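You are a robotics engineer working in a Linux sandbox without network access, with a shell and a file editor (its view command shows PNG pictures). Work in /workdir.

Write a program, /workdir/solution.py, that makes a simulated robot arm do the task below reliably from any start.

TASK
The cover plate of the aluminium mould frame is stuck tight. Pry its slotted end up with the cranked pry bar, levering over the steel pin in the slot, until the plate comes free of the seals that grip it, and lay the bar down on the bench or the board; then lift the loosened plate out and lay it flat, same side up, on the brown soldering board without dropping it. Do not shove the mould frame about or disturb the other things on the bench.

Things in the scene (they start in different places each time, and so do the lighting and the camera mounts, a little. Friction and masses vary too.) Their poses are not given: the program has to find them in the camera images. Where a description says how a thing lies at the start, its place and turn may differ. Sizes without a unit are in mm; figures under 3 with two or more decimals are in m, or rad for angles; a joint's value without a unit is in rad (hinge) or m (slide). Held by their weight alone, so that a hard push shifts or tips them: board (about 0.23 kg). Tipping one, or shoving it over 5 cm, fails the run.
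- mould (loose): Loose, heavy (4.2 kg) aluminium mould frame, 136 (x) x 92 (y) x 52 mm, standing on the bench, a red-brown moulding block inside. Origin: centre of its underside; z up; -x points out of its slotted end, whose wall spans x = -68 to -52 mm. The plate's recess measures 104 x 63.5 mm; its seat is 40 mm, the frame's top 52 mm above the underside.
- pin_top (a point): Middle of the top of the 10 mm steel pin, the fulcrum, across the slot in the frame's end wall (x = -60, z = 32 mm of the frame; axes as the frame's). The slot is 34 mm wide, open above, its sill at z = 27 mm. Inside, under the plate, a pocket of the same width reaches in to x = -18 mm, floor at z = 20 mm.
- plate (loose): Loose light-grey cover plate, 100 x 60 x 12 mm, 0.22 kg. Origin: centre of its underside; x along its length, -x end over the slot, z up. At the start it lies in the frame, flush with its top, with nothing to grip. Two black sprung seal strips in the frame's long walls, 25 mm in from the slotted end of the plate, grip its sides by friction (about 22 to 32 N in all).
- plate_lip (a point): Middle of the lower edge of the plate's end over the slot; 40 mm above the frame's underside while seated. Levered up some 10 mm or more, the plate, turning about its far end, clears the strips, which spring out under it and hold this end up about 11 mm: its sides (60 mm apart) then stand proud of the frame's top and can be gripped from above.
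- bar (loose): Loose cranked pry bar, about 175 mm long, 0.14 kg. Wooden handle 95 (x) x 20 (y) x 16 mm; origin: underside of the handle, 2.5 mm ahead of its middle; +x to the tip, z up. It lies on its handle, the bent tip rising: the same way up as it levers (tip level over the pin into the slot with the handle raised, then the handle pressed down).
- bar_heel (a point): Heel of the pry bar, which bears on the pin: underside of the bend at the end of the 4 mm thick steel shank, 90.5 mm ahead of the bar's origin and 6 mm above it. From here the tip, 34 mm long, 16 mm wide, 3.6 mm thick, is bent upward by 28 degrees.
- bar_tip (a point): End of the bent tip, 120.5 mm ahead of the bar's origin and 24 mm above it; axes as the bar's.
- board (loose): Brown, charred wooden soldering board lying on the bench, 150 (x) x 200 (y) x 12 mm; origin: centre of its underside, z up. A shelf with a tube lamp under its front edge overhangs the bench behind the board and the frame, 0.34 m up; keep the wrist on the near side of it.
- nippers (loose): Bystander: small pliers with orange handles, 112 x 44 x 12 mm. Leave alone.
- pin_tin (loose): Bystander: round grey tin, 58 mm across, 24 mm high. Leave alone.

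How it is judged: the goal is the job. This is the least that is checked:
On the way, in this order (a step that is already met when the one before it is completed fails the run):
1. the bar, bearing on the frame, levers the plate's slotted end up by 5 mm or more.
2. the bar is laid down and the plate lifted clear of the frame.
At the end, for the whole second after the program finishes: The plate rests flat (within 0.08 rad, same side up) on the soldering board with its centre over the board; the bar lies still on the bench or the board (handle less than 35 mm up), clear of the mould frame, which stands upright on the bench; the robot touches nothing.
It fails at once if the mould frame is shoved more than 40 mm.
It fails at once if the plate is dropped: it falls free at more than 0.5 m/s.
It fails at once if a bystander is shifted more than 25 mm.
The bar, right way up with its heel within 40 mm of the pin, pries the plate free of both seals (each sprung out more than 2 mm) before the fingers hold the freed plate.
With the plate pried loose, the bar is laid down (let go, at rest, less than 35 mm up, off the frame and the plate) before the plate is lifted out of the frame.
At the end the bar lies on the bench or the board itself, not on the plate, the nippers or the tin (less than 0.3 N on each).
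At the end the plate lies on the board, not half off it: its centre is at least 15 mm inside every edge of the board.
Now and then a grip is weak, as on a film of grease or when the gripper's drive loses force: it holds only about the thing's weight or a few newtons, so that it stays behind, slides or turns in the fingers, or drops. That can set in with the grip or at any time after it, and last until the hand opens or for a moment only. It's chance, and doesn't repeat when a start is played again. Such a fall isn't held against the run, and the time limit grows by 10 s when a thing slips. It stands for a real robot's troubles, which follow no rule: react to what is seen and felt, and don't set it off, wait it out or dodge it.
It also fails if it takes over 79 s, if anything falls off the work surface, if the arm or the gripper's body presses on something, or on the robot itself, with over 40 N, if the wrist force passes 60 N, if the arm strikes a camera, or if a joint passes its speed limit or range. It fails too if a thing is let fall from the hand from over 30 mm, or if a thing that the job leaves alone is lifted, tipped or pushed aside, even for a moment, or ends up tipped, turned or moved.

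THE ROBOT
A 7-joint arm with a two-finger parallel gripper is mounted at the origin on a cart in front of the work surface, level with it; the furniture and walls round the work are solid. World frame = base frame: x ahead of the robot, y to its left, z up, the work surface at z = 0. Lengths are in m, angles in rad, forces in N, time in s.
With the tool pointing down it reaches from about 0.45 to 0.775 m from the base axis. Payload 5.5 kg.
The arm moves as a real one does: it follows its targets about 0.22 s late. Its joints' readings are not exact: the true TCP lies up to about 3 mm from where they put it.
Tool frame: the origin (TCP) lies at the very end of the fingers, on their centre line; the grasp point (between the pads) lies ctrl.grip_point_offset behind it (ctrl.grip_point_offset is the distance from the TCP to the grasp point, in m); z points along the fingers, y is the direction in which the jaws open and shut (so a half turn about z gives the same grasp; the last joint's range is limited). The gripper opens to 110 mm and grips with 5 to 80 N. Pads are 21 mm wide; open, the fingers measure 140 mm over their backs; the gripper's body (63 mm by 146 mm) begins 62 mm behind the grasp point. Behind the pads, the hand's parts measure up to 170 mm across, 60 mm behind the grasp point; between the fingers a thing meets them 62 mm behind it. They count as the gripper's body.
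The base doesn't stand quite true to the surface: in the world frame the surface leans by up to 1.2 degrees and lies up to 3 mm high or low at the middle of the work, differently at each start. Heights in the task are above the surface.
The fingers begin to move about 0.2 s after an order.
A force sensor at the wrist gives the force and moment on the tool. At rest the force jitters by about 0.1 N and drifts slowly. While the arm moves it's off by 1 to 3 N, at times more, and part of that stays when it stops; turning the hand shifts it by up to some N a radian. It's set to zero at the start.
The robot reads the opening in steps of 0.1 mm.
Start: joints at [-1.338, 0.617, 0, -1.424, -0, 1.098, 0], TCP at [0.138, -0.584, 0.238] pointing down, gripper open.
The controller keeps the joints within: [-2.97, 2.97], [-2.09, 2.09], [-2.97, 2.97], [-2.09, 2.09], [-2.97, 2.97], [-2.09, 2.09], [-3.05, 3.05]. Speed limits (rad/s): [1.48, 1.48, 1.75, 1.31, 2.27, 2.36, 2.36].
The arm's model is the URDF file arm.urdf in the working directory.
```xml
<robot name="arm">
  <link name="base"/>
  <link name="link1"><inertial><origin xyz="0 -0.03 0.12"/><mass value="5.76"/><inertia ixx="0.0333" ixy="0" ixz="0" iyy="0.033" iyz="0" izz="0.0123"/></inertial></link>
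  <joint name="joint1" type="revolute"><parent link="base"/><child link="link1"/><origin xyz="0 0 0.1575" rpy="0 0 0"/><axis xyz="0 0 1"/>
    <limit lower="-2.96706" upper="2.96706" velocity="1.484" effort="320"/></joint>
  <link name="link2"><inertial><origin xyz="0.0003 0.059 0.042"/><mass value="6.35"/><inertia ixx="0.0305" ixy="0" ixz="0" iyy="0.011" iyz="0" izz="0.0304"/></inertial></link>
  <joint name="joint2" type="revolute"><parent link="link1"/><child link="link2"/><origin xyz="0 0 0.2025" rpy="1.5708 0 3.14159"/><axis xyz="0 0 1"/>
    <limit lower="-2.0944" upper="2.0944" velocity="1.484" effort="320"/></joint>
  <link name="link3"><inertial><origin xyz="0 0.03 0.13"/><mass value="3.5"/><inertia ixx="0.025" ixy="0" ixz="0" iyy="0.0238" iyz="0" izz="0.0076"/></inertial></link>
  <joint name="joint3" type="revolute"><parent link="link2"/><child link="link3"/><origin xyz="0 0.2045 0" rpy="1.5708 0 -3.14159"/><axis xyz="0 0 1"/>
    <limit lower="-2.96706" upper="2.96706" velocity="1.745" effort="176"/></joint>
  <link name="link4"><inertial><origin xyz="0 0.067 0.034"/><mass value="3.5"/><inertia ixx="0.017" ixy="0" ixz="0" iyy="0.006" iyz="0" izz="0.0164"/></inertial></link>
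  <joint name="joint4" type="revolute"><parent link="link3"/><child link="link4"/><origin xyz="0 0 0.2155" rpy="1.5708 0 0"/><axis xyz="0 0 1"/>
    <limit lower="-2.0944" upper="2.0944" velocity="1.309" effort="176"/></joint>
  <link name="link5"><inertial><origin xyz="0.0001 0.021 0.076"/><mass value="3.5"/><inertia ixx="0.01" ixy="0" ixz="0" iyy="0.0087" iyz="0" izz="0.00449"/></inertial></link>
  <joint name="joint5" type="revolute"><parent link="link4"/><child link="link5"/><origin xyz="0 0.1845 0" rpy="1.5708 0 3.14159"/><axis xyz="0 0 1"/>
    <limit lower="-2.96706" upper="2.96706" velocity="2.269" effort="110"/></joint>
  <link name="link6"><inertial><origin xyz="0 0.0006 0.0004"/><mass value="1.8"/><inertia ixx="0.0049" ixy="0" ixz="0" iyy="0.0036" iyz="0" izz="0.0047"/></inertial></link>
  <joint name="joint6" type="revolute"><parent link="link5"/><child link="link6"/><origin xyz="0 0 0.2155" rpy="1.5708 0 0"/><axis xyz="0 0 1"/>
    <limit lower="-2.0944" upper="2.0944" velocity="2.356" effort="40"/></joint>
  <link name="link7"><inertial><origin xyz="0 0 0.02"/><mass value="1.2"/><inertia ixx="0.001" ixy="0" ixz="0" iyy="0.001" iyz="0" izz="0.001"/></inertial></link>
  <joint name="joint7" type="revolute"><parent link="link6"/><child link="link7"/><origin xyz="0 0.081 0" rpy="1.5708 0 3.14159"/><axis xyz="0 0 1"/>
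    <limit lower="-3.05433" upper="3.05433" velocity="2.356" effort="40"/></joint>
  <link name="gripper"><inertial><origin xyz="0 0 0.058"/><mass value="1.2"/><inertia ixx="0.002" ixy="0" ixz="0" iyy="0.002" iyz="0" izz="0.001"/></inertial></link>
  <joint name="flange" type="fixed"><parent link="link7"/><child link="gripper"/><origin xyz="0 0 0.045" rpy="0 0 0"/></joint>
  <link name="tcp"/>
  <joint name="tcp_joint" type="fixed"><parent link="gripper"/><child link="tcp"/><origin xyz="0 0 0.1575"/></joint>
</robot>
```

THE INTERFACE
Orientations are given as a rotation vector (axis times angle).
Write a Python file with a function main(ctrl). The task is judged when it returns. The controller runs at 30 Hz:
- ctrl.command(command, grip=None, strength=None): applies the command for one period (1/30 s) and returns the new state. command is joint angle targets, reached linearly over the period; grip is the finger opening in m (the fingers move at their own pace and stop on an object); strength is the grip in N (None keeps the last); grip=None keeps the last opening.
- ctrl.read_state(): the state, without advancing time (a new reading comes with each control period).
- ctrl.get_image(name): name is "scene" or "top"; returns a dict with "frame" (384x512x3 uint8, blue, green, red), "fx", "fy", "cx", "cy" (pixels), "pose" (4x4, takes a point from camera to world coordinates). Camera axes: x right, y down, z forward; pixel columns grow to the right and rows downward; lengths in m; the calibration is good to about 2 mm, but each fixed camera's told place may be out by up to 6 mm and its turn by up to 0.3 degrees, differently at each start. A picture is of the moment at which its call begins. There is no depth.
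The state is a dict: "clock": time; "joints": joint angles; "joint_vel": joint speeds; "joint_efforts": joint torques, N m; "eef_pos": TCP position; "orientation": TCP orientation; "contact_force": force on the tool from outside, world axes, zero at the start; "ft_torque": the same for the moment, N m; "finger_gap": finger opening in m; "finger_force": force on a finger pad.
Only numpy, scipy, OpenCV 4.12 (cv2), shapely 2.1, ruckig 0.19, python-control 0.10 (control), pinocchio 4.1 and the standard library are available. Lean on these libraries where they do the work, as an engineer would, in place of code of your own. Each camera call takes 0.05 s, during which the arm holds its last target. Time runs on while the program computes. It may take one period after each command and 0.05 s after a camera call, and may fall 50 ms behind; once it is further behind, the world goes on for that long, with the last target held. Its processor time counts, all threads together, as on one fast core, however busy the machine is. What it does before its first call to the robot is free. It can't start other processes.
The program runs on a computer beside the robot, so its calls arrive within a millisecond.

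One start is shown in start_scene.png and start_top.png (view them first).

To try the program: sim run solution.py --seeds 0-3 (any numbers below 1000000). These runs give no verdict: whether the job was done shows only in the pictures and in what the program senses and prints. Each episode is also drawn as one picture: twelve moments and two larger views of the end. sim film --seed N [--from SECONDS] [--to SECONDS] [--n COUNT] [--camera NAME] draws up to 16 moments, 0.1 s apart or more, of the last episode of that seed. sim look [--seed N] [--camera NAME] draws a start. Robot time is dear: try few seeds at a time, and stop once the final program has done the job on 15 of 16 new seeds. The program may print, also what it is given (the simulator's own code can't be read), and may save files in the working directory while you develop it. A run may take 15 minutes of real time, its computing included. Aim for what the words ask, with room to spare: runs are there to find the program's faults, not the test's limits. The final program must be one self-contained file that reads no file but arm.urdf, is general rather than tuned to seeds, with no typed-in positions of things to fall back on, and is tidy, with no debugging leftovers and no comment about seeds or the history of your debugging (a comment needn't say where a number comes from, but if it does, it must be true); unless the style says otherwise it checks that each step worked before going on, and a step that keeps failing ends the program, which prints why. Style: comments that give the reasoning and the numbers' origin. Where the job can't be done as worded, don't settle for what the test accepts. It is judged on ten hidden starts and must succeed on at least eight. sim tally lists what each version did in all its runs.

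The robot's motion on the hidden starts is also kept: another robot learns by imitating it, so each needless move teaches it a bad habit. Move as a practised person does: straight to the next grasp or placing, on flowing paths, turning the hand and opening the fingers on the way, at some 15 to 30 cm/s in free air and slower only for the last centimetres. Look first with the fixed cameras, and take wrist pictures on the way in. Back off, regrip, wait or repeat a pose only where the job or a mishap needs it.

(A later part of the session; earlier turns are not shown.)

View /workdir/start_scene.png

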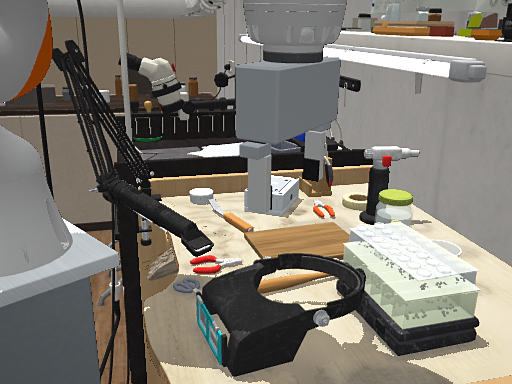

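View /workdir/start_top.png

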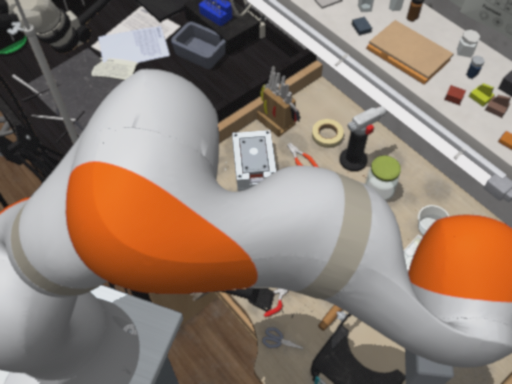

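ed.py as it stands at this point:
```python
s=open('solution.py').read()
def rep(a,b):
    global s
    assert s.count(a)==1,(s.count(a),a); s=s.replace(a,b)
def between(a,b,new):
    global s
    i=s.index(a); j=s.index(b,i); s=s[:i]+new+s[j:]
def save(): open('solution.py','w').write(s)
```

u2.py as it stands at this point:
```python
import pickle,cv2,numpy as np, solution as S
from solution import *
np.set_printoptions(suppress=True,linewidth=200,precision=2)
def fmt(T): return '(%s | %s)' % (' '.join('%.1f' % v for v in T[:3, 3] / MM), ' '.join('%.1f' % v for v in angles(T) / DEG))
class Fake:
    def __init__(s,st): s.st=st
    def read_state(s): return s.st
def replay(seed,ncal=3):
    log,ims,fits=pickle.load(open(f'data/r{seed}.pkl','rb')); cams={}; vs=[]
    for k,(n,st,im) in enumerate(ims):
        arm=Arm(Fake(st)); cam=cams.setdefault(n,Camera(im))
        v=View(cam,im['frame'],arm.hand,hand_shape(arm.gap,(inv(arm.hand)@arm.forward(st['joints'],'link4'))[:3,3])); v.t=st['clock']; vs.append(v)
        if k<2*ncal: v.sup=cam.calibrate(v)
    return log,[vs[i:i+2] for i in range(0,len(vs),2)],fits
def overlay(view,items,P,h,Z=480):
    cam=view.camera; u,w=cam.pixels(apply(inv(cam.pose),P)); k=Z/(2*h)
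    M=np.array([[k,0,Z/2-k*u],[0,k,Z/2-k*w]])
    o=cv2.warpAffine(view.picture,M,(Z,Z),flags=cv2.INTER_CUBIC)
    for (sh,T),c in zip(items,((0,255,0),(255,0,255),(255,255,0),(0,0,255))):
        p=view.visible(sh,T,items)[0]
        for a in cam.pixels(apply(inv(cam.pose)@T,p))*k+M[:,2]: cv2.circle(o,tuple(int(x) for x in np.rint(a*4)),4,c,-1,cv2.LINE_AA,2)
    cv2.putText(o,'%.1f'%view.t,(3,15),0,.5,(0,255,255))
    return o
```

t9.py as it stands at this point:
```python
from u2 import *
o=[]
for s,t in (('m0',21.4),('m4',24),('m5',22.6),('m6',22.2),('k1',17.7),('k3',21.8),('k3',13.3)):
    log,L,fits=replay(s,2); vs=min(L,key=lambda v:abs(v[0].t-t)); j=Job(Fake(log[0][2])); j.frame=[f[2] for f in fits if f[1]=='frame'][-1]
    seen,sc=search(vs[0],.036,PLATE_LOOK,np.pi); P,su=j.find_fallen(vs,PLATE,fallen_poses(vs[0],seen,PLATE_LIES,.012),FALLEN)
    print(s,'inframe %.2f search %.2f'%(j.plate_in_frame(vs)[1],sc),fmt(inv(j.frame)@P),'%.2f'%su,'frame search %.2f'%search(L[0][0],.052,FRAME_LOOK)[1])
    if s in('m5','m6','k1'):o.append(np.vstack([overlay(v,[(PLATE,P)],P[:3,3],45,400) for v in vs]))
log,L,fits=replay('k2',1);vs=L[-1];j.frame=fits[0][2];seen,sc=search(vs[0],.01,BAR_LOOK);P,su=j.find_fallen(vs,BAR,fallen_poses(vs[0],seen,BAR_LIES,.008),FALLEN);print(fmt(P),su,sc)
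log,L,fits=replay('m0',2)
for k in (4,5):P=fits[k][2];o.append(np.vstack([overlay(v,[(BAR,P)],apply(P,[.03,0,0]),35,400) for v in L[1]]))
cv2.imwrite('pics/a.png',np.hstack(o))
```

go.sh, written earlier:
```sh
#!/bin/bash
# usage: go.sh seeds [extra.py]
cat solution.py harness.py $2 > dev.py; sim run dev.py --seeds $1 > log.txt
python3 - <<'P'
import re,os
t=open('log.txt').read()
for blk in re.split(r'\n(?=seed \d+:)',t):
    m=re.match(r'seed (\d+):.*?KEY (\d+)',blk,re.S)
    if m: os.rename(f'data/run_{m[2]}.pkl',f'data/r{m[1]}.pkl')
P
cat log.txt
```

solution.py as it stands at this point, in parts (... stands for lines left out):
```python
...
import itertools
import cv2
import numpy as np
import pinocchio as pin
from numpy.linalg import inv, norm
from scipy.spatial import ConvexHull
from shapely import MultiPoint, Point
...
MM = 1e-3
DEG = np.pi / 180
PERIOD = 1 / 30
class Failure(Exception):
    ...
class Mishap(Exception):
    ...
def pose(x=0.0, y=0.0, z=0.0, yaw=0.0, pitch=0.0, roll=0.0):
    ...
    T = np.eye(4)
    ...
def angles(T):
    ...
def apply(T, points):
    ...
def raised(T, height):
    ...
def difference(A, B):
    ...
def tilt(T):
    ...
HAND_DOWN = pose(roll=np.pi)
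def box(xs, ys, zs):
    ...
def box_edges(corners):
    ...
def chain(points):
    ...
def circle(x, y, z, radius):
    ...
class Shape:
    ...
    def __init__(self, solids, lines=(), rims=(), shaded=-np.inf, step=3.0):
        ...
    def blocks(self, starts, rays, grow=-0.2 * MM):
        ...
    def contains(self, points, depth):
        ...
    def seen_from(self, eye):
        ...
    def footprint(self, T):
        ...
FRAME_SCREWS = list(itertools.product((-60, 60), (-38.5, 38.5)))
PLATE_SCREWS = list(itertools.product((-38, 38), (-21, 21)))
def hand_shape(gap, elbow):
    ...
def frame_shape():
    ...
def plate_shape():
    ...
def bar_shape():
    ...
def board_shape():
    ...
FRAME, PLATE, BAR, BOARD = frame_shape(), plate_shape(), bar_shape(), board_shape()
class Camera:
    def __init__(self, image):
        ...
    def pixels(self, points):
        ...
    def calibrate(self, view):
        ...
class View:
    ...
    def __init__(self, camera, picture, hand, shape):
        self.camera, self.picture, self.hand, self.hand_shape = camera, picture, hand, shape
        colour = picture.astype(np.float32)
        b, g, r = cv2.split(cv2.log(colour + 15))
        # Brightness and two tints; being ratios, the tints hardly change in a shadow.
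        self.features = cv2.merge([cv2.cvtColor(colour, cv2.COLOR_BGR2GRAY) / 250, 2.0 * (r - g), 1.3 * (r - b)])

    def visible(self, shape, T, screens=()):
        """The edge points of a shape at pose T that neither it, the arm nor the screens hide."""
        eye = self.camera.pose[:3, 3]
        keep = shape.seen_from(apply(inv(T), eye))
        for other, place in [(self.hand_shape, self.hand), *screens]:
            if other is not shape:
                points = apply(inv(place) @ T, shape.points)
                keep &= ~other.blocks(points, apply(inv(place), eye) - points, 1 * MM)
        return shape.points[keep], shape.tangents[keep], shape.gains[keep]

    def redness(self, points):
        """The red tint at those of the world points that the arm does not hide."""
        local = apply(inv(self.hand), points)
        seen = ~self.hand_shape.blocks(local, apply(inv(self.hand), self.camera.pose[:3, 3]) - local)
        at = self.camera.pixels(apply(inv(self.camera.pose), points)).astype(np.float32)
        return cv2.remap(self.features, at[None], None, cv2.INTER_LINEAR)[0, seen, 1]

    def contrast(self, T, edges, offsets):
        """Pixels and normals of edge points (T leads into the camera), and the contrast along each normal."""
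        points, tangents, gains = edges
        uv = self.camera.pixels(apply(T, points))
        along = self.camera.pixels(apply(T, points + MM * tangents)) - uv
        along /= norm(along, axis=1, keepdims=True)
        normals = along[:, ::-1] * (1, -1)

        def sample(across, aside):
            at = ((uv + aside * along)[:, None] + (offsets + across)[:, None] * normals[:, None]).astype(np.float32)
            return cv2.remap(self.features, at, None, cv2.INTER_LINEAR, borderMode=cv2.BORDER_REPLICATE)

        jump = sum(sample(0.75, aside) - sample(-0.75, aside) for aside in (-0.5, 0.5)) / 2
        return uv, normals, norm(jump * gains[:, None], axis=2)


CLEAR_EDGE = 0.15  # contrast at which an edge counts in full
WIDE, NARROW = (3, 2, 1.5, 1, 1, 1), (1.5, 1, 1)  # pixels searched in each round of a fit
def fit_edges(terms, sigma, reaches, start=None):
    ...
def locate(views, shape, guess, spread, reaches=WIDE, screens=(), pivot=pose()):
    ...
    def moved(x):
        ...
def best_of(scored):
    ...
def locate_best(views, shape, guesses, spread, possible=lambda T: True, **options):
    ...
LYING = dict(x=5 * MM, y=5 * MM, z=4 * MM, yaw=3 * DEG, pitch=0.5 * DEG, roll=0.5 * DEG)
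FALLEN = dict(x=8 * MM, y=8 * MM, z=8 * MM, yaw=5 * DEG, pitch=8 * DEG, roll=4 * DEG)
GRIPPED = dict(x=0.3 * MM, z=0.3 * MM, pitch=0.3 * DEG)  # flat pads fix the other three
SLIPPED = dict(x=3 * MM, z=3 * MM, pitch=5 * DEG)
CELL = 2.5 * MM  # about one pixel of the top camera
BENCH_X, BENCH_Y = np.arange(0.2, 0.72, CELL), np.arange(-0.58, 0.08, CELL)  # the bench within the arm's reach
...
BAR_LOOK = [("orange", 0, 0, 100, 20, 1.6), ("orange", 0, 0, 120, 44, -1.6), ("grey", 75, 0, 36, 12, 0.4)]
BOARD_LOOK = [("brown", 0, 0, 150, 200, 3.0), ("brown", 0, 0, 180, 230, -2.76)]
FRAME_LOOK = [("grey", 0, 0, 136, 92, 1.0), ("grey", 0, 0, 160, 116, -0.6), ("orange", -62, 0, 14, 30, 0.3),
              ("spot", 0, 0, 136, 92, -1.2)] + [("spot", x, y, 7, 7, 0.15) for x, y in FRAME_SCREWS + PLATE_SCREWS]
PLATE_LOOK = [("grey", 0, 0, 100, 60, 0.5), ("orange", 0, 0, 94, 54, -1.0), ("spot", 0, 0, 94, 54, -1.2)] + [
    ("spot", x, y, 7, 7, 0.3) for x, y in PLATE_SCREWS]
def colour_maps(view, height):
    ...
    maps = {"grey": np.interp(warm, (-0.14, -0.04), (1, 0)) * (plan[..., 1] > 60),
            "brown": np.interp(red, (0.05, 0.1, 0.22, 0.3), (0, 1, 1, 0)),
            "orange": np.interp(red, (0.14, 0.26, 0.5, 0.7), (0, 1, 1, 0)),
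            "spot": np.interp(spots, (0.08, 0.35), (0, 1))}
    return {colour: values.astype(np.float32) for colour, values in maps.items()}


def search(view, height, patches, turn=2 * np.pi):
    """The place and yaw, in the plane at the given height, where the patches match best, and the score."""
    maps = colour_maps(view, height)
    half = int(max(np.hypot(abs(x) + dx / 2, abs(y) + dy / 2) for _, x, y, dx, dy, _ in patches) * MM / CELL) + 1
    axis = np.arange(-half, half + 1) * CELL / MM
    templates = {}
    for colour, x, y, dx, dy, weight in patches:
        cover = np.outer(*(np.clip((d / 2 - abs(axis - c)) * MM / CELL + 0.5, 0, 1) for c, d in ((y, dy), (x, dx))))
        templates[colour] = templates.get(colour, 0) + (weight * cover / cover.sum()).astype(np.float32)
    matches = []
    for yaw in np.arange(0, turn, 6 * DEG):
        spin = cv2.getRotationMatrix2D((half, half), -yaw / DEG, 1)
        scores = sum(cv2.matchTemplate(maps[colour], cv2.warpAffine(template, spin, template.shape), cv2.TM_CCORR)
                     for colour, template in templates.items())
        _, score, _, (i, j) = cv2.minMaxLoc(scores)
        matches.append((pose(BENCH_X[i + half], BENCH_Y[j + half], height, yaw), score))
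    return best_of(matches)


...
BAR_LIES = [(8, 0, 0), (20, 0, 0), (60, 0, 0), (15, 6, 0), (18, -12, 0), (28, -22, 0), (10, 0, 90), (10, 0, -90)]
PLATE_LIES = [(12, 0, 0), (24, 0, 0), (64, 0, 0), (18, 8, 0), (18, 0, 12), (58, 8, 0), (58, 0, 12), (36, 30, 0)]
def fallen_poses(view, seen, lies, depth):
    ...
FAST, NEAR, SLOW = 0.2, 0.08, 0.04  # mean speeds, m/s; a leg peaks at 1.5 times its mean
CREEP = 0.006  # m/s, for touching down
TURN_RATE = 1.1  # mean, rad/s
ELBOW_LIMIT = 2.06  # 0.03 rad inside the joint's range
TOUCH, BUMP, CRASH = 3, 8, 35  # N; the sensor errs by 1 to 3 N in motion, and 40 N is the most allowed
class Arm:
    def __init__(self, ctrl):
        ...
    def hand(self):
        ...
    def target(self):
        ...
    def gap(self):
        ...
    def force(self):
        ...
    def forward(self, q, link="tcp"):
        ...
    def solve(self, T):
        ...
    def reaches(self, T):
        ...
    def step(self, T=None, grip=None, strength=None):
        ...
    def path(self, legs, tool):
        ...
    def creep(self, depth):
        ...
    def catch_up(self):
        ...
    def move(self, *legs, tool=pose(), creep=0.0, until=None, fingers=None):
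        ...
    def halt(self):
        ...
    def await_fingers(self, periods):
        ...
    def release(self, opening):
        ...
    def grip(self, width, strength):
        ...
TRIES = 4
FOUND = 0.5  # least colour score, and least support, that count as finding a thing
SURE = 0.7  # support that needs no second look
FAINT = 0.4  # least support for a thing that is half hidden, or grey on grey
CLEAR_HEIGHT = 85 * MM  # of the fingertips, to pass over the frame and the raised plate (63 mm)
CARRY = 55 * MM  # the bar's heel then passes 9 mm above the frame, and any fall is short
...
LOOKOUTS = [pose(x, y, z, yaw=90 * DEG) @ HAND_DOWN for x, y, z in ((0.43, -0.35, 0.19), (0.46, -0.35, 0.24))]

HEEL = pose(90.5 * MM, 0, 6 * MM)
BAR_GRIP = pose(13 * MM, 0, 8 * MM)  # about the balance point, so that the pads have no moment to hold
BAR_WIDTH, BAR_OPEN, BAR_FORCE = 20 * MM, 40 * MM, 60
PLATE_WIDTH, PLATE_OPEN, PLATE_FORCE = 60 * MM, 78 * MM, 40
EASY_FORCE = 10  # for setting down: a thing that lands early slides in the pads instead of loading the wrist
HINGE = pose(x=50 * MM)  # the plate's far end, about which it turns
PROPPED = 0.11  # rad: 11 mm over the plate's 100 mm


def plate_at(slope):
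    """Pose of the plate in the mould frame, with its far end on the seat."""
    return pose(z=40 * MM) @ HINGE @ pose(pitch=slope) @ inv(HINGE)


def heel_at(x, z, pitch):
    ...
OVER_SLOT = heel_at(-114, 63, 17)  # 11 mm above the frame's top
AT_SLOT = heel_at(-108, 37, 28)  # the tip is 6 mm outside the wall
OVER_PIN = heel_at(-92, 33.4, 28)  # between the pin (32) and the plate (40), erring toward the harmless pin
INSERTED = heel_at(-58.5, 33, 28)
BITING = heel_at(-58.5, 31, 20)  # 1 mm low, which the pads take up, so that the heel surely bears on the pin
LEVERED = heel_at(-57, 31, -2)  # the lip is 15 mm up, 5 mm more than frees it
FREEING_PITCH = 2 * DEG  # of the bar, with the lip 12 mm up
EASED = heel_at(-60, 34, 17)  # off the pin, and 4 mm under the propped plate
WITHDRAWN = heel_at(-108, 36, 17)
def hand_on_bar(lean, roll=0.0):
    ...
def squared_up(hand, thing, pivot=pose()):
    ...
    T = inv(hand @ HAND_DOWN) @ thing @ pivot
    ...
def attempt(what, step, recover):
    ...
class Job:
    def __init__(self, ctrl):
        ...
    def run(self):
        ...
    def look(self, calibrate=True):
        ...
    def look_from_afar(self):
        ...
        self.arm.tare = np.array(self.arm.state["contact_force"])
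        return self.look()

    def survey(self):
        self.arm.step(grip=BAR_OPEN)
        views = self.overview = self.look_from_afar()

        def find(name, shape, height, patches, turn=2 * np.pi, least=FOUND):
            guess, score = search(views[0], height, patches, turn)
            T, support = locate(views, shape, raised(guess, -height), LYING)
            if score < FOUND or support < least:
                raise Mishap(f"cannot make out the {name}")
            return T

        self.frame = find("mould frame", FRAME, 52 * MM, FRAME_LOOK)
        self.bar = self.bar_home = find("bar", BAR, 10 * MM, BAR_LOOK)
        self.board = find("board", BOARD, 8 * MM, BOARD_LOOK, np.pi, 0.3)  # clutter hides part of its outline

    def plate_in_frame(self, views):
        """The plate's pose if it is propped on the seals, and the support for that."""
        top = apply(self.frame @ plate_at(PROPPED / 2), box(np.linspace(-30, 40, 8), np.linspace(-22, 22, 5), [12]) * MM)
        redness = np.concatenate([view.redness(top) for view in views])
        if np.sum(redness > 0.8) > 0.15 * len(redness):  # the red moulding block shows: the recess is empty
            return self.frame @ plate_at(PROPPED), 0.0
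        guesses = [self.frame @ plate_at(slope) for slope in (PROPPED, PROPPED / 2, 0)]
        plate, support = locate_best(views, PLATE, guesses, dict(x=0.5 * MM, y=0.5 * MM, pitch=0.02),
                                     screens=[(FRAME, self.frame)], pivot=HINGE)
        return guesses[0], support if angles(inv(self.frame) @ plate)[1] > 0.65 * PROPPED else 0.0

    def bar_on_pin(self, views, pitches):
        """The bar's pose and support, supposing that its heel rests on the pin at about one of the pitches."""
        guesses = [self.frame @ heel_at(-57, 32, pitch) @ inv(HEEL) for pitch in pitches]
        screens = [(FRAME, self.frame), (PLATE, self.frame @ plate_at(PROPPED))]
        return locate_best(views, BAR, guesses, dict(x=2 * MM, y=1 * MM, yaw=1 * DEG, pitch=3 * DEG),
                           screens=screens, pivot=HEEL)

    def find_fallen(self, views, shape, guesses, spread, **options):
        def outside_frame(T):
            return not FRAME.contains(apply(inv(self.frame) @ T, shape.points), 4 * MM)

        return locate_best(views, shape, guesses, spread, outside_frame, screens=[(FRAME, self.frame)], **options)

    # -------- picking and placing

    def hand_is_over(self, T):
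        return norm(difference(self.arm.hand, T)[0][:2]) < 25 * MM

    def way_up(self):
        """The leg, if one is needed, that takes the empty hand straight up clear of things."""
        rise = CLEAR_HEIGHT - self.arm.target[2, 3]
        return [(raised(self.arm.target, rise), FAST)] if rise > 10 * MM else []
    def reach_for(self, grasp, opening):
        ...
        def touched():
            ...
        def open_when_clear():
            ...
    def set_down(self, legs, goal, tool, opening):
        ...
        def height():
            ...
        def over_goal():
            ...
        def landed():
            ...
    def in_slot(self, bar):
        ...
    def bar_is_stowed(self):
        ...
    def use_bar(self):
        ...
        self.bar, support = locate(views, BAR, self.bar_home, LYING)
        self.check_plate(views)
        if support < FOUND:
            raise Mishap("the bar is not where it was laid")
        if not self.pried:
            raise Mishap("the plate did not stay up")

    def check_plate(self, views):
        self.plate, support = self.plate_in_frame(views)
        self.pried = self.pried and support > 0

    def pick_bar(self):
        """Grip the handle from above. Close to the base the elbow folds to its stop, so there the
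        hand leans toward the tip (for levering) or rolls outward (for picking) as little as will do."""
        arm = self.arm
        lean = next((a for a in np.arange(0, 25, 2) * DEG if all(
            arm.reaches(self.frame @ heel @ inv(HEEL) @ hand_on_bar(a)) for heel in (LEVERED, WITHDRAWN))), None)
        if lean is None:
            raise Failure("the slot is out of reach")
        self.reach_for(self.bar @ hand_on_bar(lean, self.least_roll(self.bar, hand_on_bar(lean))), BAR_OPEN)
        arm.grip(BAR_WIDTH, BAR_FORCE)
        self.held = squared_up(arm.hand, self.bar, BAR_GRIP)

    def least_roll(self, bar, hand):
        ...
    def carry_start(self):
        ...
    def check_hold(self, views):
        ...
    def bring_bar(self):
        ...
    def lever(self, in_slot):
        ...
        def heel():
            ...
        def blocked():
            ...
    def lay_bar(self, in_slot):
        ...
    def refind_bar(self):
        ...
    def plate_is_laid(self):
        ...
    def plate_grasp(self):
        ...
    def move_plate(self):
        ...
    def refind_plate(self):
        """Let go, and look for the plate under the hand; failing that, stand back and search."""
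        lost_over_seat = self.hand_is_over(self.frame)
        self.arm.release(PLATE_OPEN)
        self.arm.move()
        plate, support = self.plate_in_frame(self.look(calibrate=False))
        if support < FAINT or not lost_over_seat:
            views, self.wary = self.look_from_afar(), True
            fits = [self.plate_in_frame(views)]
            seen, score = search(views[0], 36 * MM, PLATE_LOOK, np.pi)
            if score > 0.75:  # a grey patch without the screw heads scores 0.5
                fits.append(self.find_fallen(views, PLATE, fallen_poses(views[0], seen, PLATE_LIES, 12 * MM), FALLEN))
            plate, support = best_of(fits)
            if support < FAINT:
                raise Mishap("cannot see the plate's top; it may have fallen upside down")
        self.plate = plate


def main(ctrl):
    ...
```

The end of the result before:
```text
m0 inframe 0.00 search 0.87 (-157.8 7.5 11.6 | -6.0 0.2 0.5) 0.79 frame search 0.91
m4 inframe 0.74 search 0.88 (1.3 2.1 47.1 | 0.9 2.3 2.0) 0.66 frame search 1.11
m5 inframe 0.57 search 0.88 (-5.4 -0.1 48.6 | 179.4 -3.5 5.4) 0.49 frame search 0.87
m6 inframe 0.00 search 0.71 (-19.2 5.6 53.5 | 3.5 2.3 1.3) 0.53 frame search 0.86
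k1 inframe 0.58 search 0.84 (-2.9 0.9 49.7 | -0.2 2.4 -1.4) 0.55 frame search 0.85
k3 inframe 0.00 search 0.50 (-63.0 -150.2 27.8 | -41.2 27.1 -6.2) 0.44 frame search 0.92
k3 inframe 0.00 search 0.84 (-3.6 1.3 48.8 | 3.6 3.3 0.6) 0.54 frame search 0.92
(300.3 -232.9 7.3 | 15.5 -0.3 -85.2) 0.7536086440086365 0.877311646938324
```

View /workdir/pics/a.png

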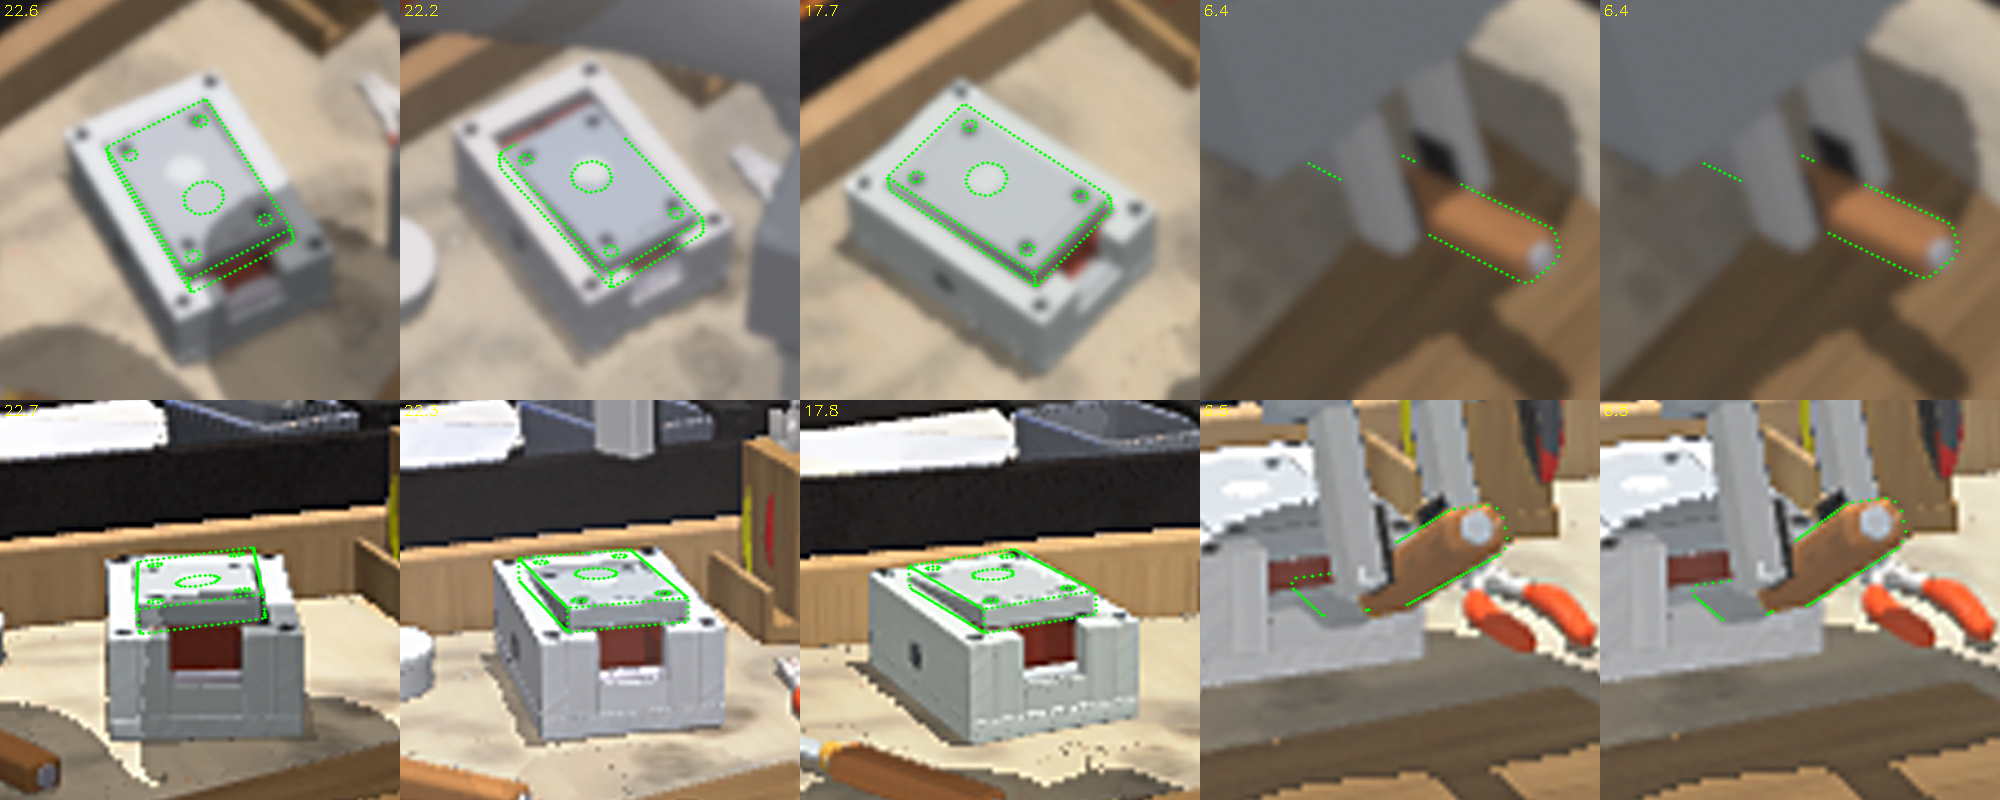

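```bash
cd /workdir; python3 - <<'E'
from ed import *
between("    def visible(self","    def contrast(self",'''    def unhidden(self, points, screens):
        """Which of the world points no screen, given as (shape, pose), hides."""
        keep = np.ones(len(points), bool)
        for shape, place in screens:
            local = apply(inv(place), points)
            keep &= ~shape.blocks(local, apply(inv(place), self.camera.pose[:3, 3]) - local, 1 * MM)
        return keep

    def visible(self, shape, T, screens=()):
        """The edge points of a shape at pose T that neither it, the arm nor the screens hide."""
        others = [screen for screen in [(self.hand_shape, self.hand), *screens] if screen[0] is not shape]
        keep = shape.seen_from(apply(inv(T), self.camera.pose[:3, 3])) & self.unhidden(apply(T, shape.points), others)
        return shape.points[keep], shape.tangents[keep], shape.gains[keep]

    def is_red(self, points, screens):
        """For each of the world points that is in view, whether the picture is red there (R over 1.35 G)."""
        at = self.camera.pixels(apply(inv(self.camera.pose), points)).astype(np.float32)
        tint = cv2.remap(self.features, at[None], None, cv2.INTER_LINEAR)[0, :, 1]
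        return tint[self.unhidden(points, [(self.hand_shape, self.hand), *screens])] > 0.6

''')
between("    def plate_in_frame","    def bar_on_pin",'''    def plate_is_propped(self, views):
        """Judged by the red moulding block: it must show under the raised lip, but not where the plate's top should be."""
        def share_at_odds(points, red):
            seen = np.concatenate([view.is_red(apply(self.frame, points * MM), [(FRAME, self.frame)]) for view in views])
            return np.sum(seen != red) / max(len(seen), 10)  # a few points alone prove nothing

        under_lip = box([-50], np.linspace(-8, 8, 7), (44, 45.5, 47))
        top = box(np.linspace(-30, 40, 8), np.linspace(-22, 22, 5), [56])
        return share_at_odds(under_lip, True) < 0.5 and share_at_odds(top, False) < 0.15

''')
between("    def check_plate","\n    def pick_bar",'''    def check_plate(self, views):
        self.pried = self.pried and self.plate_is_propped(views)
        self.plate = self.frame @ plate_at(PROPPED)
''')
between("        plate, support = self.plate_in_frame(self.look(calibrate=False))","\n\ndef main",'''        self.plate = self.frame @ plate_at(PROPPED)
        if lost_over_seat and self.plate_is_propped(self.look(calibrate=False)):
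            return
        views, self.wary = self.look_from_afar(), True
        seen, score = search(views[0], 36 * MM, PLATE_LOOK, np.arange(0, 180, 2))
        if score < 0.62:  # any grey patch scores 0.5; the screw heads make up the rest
            raise Mishap("cannot see the plate's top; it may have fallen upside down")
        plate, support = self.find_fallen(views, PLATE, fallen_poses(views[0], seen, PLATE_LIES, 12 * MM), FALLEN)
        if FRAME.footprint(self.frame).contains(Point(plate[:2, 3])):
            # Likeliest here, hence the bonus: its far end is back on the seat, the other on the seals or the end wall.
            guesses = [self.plate] + [self.frame @ pose(x=-slid * MM) @ plate_at(12 / (102 - slid)) for slid in range(5, 45, 5)]
            seated, seated_support = locate_best(views, PLATE, guesses, dict(x=2 * MM, y=0.3 * MM), screens=[(FRAME, self.frame)])
            plate, support = best_of([(plate, support), (seated, seated_support + 0.05)])
        if support < FAINT:
            raise Mishap("cannot make out the plate")
        self.plate = plate
''')
rep("def search(view, height, patches, turn=2 * np.pi):\n    \"\"\"The place and yaw, in","def search(view, height, patches, yaws=range(0, 360, 6)):\n    \"\"\"The place and yaw, in")
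rep("    for yaw in np.arange(0, turn, 6 * DEG):\n        spin = cv2.getRotationMatrix2D((half, half), -yaw / DEG, 1)","    for yaw in yaws:\n        spin = cv2.getRotationMatrix2D((half, half), -yaw, 1)")
rep("height, yaw), score))","height, yaw * DEG), score))")
rep("np.arange(0, 180, 2))","range(0, 180, 2))")
rep('''patches, turn=2 * np.pi, least=FOUND):
            guess, score = search(views[0], height, patches, turn)''','''patches, turn=360, least=FOUND):
            guess, score = search(views[0], height, patches, range(0, turn, 6))''')
rep("BOARD_LOOK, np.pi, 0.3","BOARD_LOOK, 180, 0.3")
rep("self.hand_is_over(self.frame)","self.hand_is_over(self.frame, 15 * MM)")
rep('''    def hand_is_over(self, T):
        return norm(difference(self.arm.hand, T)[0][:2]) < 25 * MM''','''    def hand_is_over(self, T, within=25 * MM):
        return norm(difference(self.arm.hand, T)[0][:2]) < within''')
rep("HINGE = pose(x=50 * MM)  # the plate's far end, about which it turns\n","")
rep("    return pose(z=40 * MM) @ HINGE @ pose(pitch=slope) @ inv(HINGE)","    return pose(50 * MM, 0, 40 * MM, pitch=slope) @ pose(x=-50 * MM)")
save()
E
cat > t9.py <<'E'
from u2 import *
for s,t in (('m0',21.4),('m4',24),('m5',22.6),('m6',22.2),('k1',17.7),('k3',21.8),('k3',13.3)):
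    log,L,fits=replay(s,2); vs=min(L,key=lambda v:abs(v[0].t-t)); j=Job(Fake(log[0][2])); j.frame=[f[2] for f in fits if f[1]=='frame'][-1]; j.board=fits[2][2]
    j.arm.release=j.arm.move=lambda *a:0; j.look_from_afar=lambda:vs
    try: j.refind_plate(); print(s,fmt(inv(j.frame)@j.plate),fmt(inv(j.frame)@j.plate_grasp()))
    except Mishap as e: print(s,e)
for s in range(9):
    log,L,fits=replay(s,2); j.frame=[f[2] for f in fits if f[1]=='frame'][-1]
    P=apply(j.frame,box([-50], np.linspace(-8, 8, 7), (44, 45.5, 47))*MM)
    print(s,['%.0f:%d %s'%(vs[0].t,j.plate_is_propped(vs),' '.join('%d/%d'%(r.sum(),len(r)) for r in [v.is_red(P,[(FRAME,j.frame)]) for v in vs])) for vs in L])
E
python3 t9.py; cat faults.py > f1.py; cat >> f1.py <<'E'
PLAN={7:[(1,5.3,.3,.023),(2,.72,.3,.063),(3,.72,.3,.063)],8:[(1,2.8,1.6,.022),(3,.98,.3,.063)],6:[(1,.8,.3,.023),(3,.62,.3,.063)],5:[(1,2.3,.3,.023),(3,1.6,.3,.063)]}
E
./go.sh 5-8 f1.py | grep -v "^ *2\.2\|drawn\| frame (\|52.0 |\| 8.0 |"
```

```text
m0 (-157.8 7.5 11.6 | -6.1 0.2 0.5) (-157.8 7.4 14.3 | -6.1 0.0 180.0)
m4 (-0.7 0.8 45.7 | 0.0 7.1 0.0) (-9.1 0.8 54.2 | 0.0 -0.0 180.0)
m5 (1.5 0.0 45.4 | 0.0 6.3 0.0) (-7.1 0.0 54.2 | 0.0 0.0 180.0)
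m6 (-12.2 0.3 46.5 | 0.0 7.9 0.0) (-10.5 0.3 54.2 | 0.0 0.0 180.0)
k1 (-1.3 -0.2 45.7 | 0.0 6.3 0.0) (-9.9 -0.2 54.2 | 0.0 0.0 180.0)
k3 cannot see the plate's top; it may have fallen upside down
k3 (-1.9 -0.6 45.7 | 0.0 6.3 0.0) (-10.6 -0.6 54.2 | 0.0 -0.0 180.0)
0 ['2:0 0/21 0/21', '6:0 0/0 0/21', '9:0 0/19 0/12', '10:0 0/13 0/0', '12:0 0/14 0/9', '16:1 21/21 21/21', '20:1 0/0 0/0', '21:0 21/21 21/21', '27:0 0/0 3/3']
1 ['2:0 0/21 0/19', '5:0 0/0 0/19', '7:0 0/0 0/19', '10:0 0/21 5/19', '13:1 0/0 19/19', '16:1 14/21 19/19', '18:1 11/21 19/19', '18:1 11/21 19/19', '25:0 0/0 19/19']
2 ['2:0 0/21 0/16', '6:0 0/0 0/16', '9:0 0/21 0/16']
3 ['2:0 0/21 0/21', '6:0 0/0 6/21', '9:0 0/0 3/21', '12:1 0/0 21/21', '13:1 14/21 21/21', '17:0 8/8 21/21', '20:0 21/21 21/21', '22:0 21/21 21/21', '25:0 21/21 21/21', '26:0 21/21 21/21']
4 ['2:0 0/21 0/19', '6:0 0/0 0/19', '8:0 0/21 0/19', '12:0 0/0 0/19', '15:0 0/0 5/19', '19:1 0/0 19/19', '22:1 21/21 19/19', '24:1 21/21 19/19', '30:0 0/0 19/19']
5 ['2:0 0/21 0/21', '6:0 0/0 6/18', '8:0 0/0 0/21', '10:0 0/21 0/21', '13:0 0/0 3/18', '16:0 0/0 3/21', '19:1 21/21 21/21', '21:1 21/21 21/21', '23:1 21/21 21/21']
6 ['2:0 0/21 0/21', '6:1 0/0 0/0', '8:0 0/21 0/21', '11:0 0/0 0/6', '14:1 0/0 0/0', '18:1 0/0 21/21', '21:1 0/0 21/21', '22:0 0/21 21/21']
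7 ['2:0 0/21 0/21', '7:1 0/0 0/3', '9:0 0/0 3/12', '13:1 0/0 21/21', '20:0 0/0 21/21']
8 ['2:0 0/21 0/21', '6:1 0/0 0/2', '9:1 0/0 3/3', '12:1 19/19 21/21', '18:0 16/16 21/21']
seed 5: ran (27.16 s, 0.42 s of it while the program computed)
  peaks (forces smoothed over 0.04 s; joint_speed as a share of its limit): {'wrist_N': 25.78, 'joint_speed': 0.73}
  printed:
       search (372.5 -170.0 10.0 | 84.0 -0.0 0.0) 1.17
    6.3 bar (376.3 -316.7 71.5 | 46.5 26.7 0.5) d(0.0 -0.0 -0.2 | 0.0 -0.2 0.0) sup 0.83
    6.3 best bar (376.0 -317.0 71.9 | 46.5 25.1 0.5) d(-0.6 -0.0 0.0 | 0.0 -1.8 0.0) sup 0.82
    prying with the bar: it slipped out of the pads
    7.7 best bar (411.1 -283.0 56.9 | 46.3 20.9 0.2) d(9.9 -1.6 48.0 | 0.8 31.3 0.4) sup 0.30
    7.7 bar (377.7 -170.1 1.0 | 79.6 -0.2 0.1) d(-1.9 -5.2 2.0 | -4.0 -0.1 0.0) sup 0.07
       search (387.5 -305.0 10.0 | 48.0 -0.0 0.0) 1.05
    9.7 best bar (387.5 -302.8 7.7 | 47.6 0.2 -0.3) d(0.7 2.1 7.7 | -0.4 0.2 -0.3) sup 0.79
    9.7 best bar (406.4 -282.3 12.7 | 47.4 -7.3 -0.4) d(-0.8 2.3 5.0 | 1.8 3.1 0.0) sup 0.48
    14.3 bar (376.3 -315.3 71.3 | 45.7 26.8 0.1) d(-0.0 0.0 0.1 | 0.0 0.0 -0.0) sup 0.84
    14.3 best bar (374.2 -317.5 73.5 | 45.7 26.3 0.1) d(-3.8 0.0 0.7 | 0.0 -0.5 -0.0) sup 0.87
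    17.1 best bar (407.6 -284.3 20.7 | 45.3 -2.1 -0.4) d(-0.5 -0.3 0.6 | 0.1 0.3 0.0) sup 0.92
    20.2 halt at (374.5 -154.7 3.4 | 83.6 -0.2 -175.9) F [-1.  -0.5  3.2] h 0.1
    20.6 bar (372.7 -170.6 -1.1 | 82.4 -0.2 0.1) d(-3.0 -0.3 -0.1 | -1.2 -0.0 0.0) sup 0.84
    24.4 halt at (415.0 -377.6 20.2 | 45.9 -6.8 180.0) F [-3.   1.6 10.6] h 4.9
    25.8 plate (429.6 -378.9 7.5 | 46.3 0.1 0.1) d(-0.2 -11.2 -0.1 | 0.4 0.6 0.1) sup 0.65
    Done: the plate lies on the board and the bar is laid down.
    KEY 06700
seed 6: ran (32.24 s, 0.68 s of it while the program computed)
  peaks (forces smoothed over 0.04 s; joint_speed as a share of its limit): {'wrist_N': 17.53, 'joint_speed': 0.7}
  printed:
       search (387.5 -212.5 10.0 | 102.0 -0.0 0.0) 0.93
    prying with the bar: it slipped out of the pads
    6.0 best bar (469.0 -291.3 56.3 | 54.3 20.4 -0.2) d(11.7 2.2 44.5 | -1.0 30.0 -0.5) sup 0.37
    6.0 bar (395.3 -215.3 6.3 | 103.9 -0.2 0.2) d(-3.0 -7.1 3.7 | 0.2 0.1 0.0) sup 0.24
       search (407.5 -257.5 10.0 | 96.0 -0.0 0.0) 0.93
    7.4 best bar (401.6 -256.4 8.5 | 88.7 8.2 0.3) d(1.4 6.9 8.5 | -7.3 8.2 0.3) sup 0.80
    7.4 best bar (471.7 -295.6 56.8 | 56.8 20.2 0.7) d(9.8 -2.5 45.3 | 1.7 29.8 0.9) sup 0.19
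    12.4 bar (442.1 -333.0 74.5 | 55.5 27.4 0.3) d(0.0 0.0 -0.1 | 0.0 -0.3 0.0) sup 0.79
    12.4 best bar (442.1 -333.0 74.6 | 55.5 26.5 0.3) d(0.1 0.0 -0.0 | 0.0 -1.2 0.0) sup 0.80
    15.2 best bar (469.5 -295.5 24.9 | 55.1 -1.1 0.1) d(2.6 -0.1 0.5 | 0.0 0.3 0.0) sup 0.81
    18.4 halt at (384.6 -201.5 6.6 | 103.8 0.1 -179.8) F [-1.1 -0.   8.7] h -0.5
    18.8 bar (387.3 -215.0 2.6 | 103.3 -0.3 0.3) d(-0.9 0.5 0.0 | -0.4 -0.1 0.1) sup 0.90
    moving the plate: it slipped out of the pads
       search (562.5 -177.5 36.0 | 60.0 -0.0 0.0) 0.75
    23.4 best plate (537.6 -187.7 53.5 | 57.3 3.0 1.2) d(-35.0 27.3 53.5 | -2.7 3.0 1.2) sup 0.53
    23.4 best plate (546.3 -183.8 46.5 | 55.2 7.7 0.3) d(-9.8 0.4 0.2 | 0.0 0.8 0.0) sup 0.67
    29.6 halt at (401.1 -370.4 21.6 | 55.1 -6.5 -179.6) F [-0.8  0.9  6.9] h 0.7
    30.8 plate (400.3 -372.8 14.1 | 55.5 1.3 1.0) d(-1.8 -0.6 1.0 | 0.4 0.6 0.6) sup 0.75
    Done: the plate lies on the board and the bar is laid down.
    KEY 65247
seed 7: ran (30.07 s, 1.27 s of it while the program computed)
  peaks (forces smoothed over 0.04 s; joint_speed as a share of its limit): {'wrist_N': 4.31, 'joint_speed': 0.7}
  printed:
       search (402.5 -205.0 10.0 | 90.0 -0.0 0.0) 1.16
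    6.3 bar (386.3 -264.2 73.4 | 39.3 26.8 0.2) d(0.0 -0.0 -0.5 | 0.0 -0.2 0.0) sup 0.64
    6.3 best bar (386.9 -263.6 71.1 | 39.3 26.5 0.2) d(1.8 -0.0 -2.1 | 0.0 -0.5 0.0) sup 0.79
    9.0 best bar (423.7 -234.3 22.8 | 38.8 -2.7 0.5) d(3.3 0.1 0.0 | -0.1 0.0 -0.0) sup 0.96
    prying with the bar: it slipped out of the pads
    10.6 best bar (427.4 -239.3 58.0 | 41.7 19.8 1.5) d(9.6 -5.9 46.9 | 2.8 30.6 1.5) sup 0.57
    10.6 bar (403.9 -202.2 7.4 | 94.4 -0.4 0.0) d(3.2 -2.9 6.0 | 4.1 0.0 -0.0) sup 0.12
       search (390.0 -257.5 10.0 | 36.0 -0.0 0.0) 1.08
    12.2 best bar (393.6 -254.7 -0.0 | 38.2 -3.7 0.2) d(3.5 0.5 -0.0 | 2.2 -3.7 0.2) sup 0.61
    12.2 best bar (422.8 -232.8 10.9 | 38.8 -10.3 0.5) d(1.3 1.7 0.5 | -0.0 0.4 -0.0) sup 0.36
    prying with the bar: it slipped out of the pads
    17.4 best bar (428.0 -239.3 57.8 | 41.3 19.9 1.3) d(10.1 -6.3 46.7 | 2.4 30.6 1.3) sup 0.34
    17.4 bar (400.0 -202.9 6.6 | 92.5 -0.5 0.1) d(2.4 0.9 5.2 | 2.2 -0.0 -0.0) sup 0.13
       search (375.0 -250.0 10.0 | 72.0 -0.0 0.0) 1.14
    19.0 best bar (377.0 -248.4 -0.6 | 72.6 -1.1 0.1) d(1.5 -0.5 -0.6 | 0.6 -1.1 0.1) sup 0.80
    19.0 best bar (428.5 -239.8 57.9 | 40.6 19.9 1.1) d(10.1 -6.9 46.7 | 1.7 30.7 0.9) sup 0.33
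    moving the plate: it slipped out of the pads
       search (542.5 -160.0 36.0 | 42.0 -0.0 0.0) 0.84
    25.6 best plate (523.4 -170.8 51.2 | -139.3 -0.3 12.4) d(-38.4 10.9 51.2 | 178.7 -0.3 12.4) sup 0.57
    25.6 best plate (527.9 -150.1 48.4 | 39.0 6.3 0.5) d(-10.1 0.4 0.2 | 0.0 0.8 0.0) sup 0.38
    moving the plate: the plate lies where it cannot be gripped
       search (542.5 -160.0 36.0 | 42.0 -0.0 0.0) 0.85
    27.0 best plate (523.3 -170.7 51.3 | -139.3 -0.3 12.4) d(-38.4 11.0 51.3 | 178.7 -0.3 12.4) sup 0.57
    27.0 best plate (527.8 -150.0 48.4 | 39.0 6.3 0.5) d(-10.1 0.4 0.2 | 0.0 0.8 0.0) sup 0.39
    moving the plate: the plate lies where it cannot be gripped
       search (542.5 -160.0 36.0 | 42.0 -0.0 0.0) 0.85
    28.4 best plate (523.4 -170.8 51.2 | -139.3 -0.2 12.3) d(-38.4 10.9 51.2 | 178.7 -0.2 12.3) sup 0.57
    28.4 best plate (527.9 -150.1 48.4 | 39.0 6.3 0.5) d(-10.0 0.3 0.2 | 0.0 0.8 0.0) sup 0.39
    moving the plate: the plate lies where it cannot be gripped
    Stopped: moving the plate went wrong 4 times.
    KEY 70584
seed 8: ran (29.51 s, 0.57 s of it while the program computed)
  peaks (forces smoothed over 0.04 s; joint_speed as a share of its limit): {'wrist_N': 19.55, 'joint_speed': 0.62}
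  printed:
       search (377.5 -205.0 10.0 | 84.0 -0.0 0.0) 1.17
    6.1 bar (390.4 -336.5 72.9 | 53.6 27.3 -0.1) d(0.1 -0.0 -0.5 | 0.0 -0.3 0.0) sup 0.48
    6.1 best bar (390.2 -336.8 68.9 | 53.6 30.0 -0.1) d(0.1 0.0 9.6 | 0.0 38.4 0.0) sup 0.77
    8.9 best bar (418.5 -300.5 52.1 | 53.7 17.4 -0.5) d(1.1 0.0 30.3 | 0.4 18.9 0.1) sup 0.73
    prying with the bar: the bar gave way in the fingers
    9.4 best bar (421.5 -298.7 50.1 | 54.6 16.8 -0.3) d(8.3 -1.3 40.0 | 1.4 26.3 0.6) sup 0.72
    12.3 best bar (416.6 -304.0 20.8 | 53.3 -2.1 -0.6) d(-3.7 -0.2 -0.9 | -0.2 -0.6 0.0) sup 0.82
    15.7 halt at (378.4 -191.6 3.9 | 84.4 -0.1 -179.9) F [-1.4 -1.6  7.9] h -2.2
    16.1 bar (376.1 -211.4 -0.6 | 83.8 0.2 0.1) d(-7.1 0.3 -2.7 | -0.6 0.2 0.1) sup 0.83
    moving the plate: it slipped out of the pads
       search (447.5 -307.5 36.0 | 52.0 -0.0 0.0) 0.96
    21.2 best plate (455.8 -306.4 10.0 | 51.7 0.6 1.1) d(-5.4 3.5 10.0 | -0.3 0.6 1.1) sup 0.74
    26.8 halt at (444.5 -374.1 13.1 | 51.7 0.3 179.7) F [-2.9  2.9 11.9] h -0.6
    28.1 plate (444.0 -374.9 10.4 | 51.3 1.1 0.6) d(-0.8 -0.1 -0.3 | -0.4 0.6 0.9) sup 0.70
    Done: the plate lies on the board and the bar is laid down.
    KEY 41182
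4 run
```

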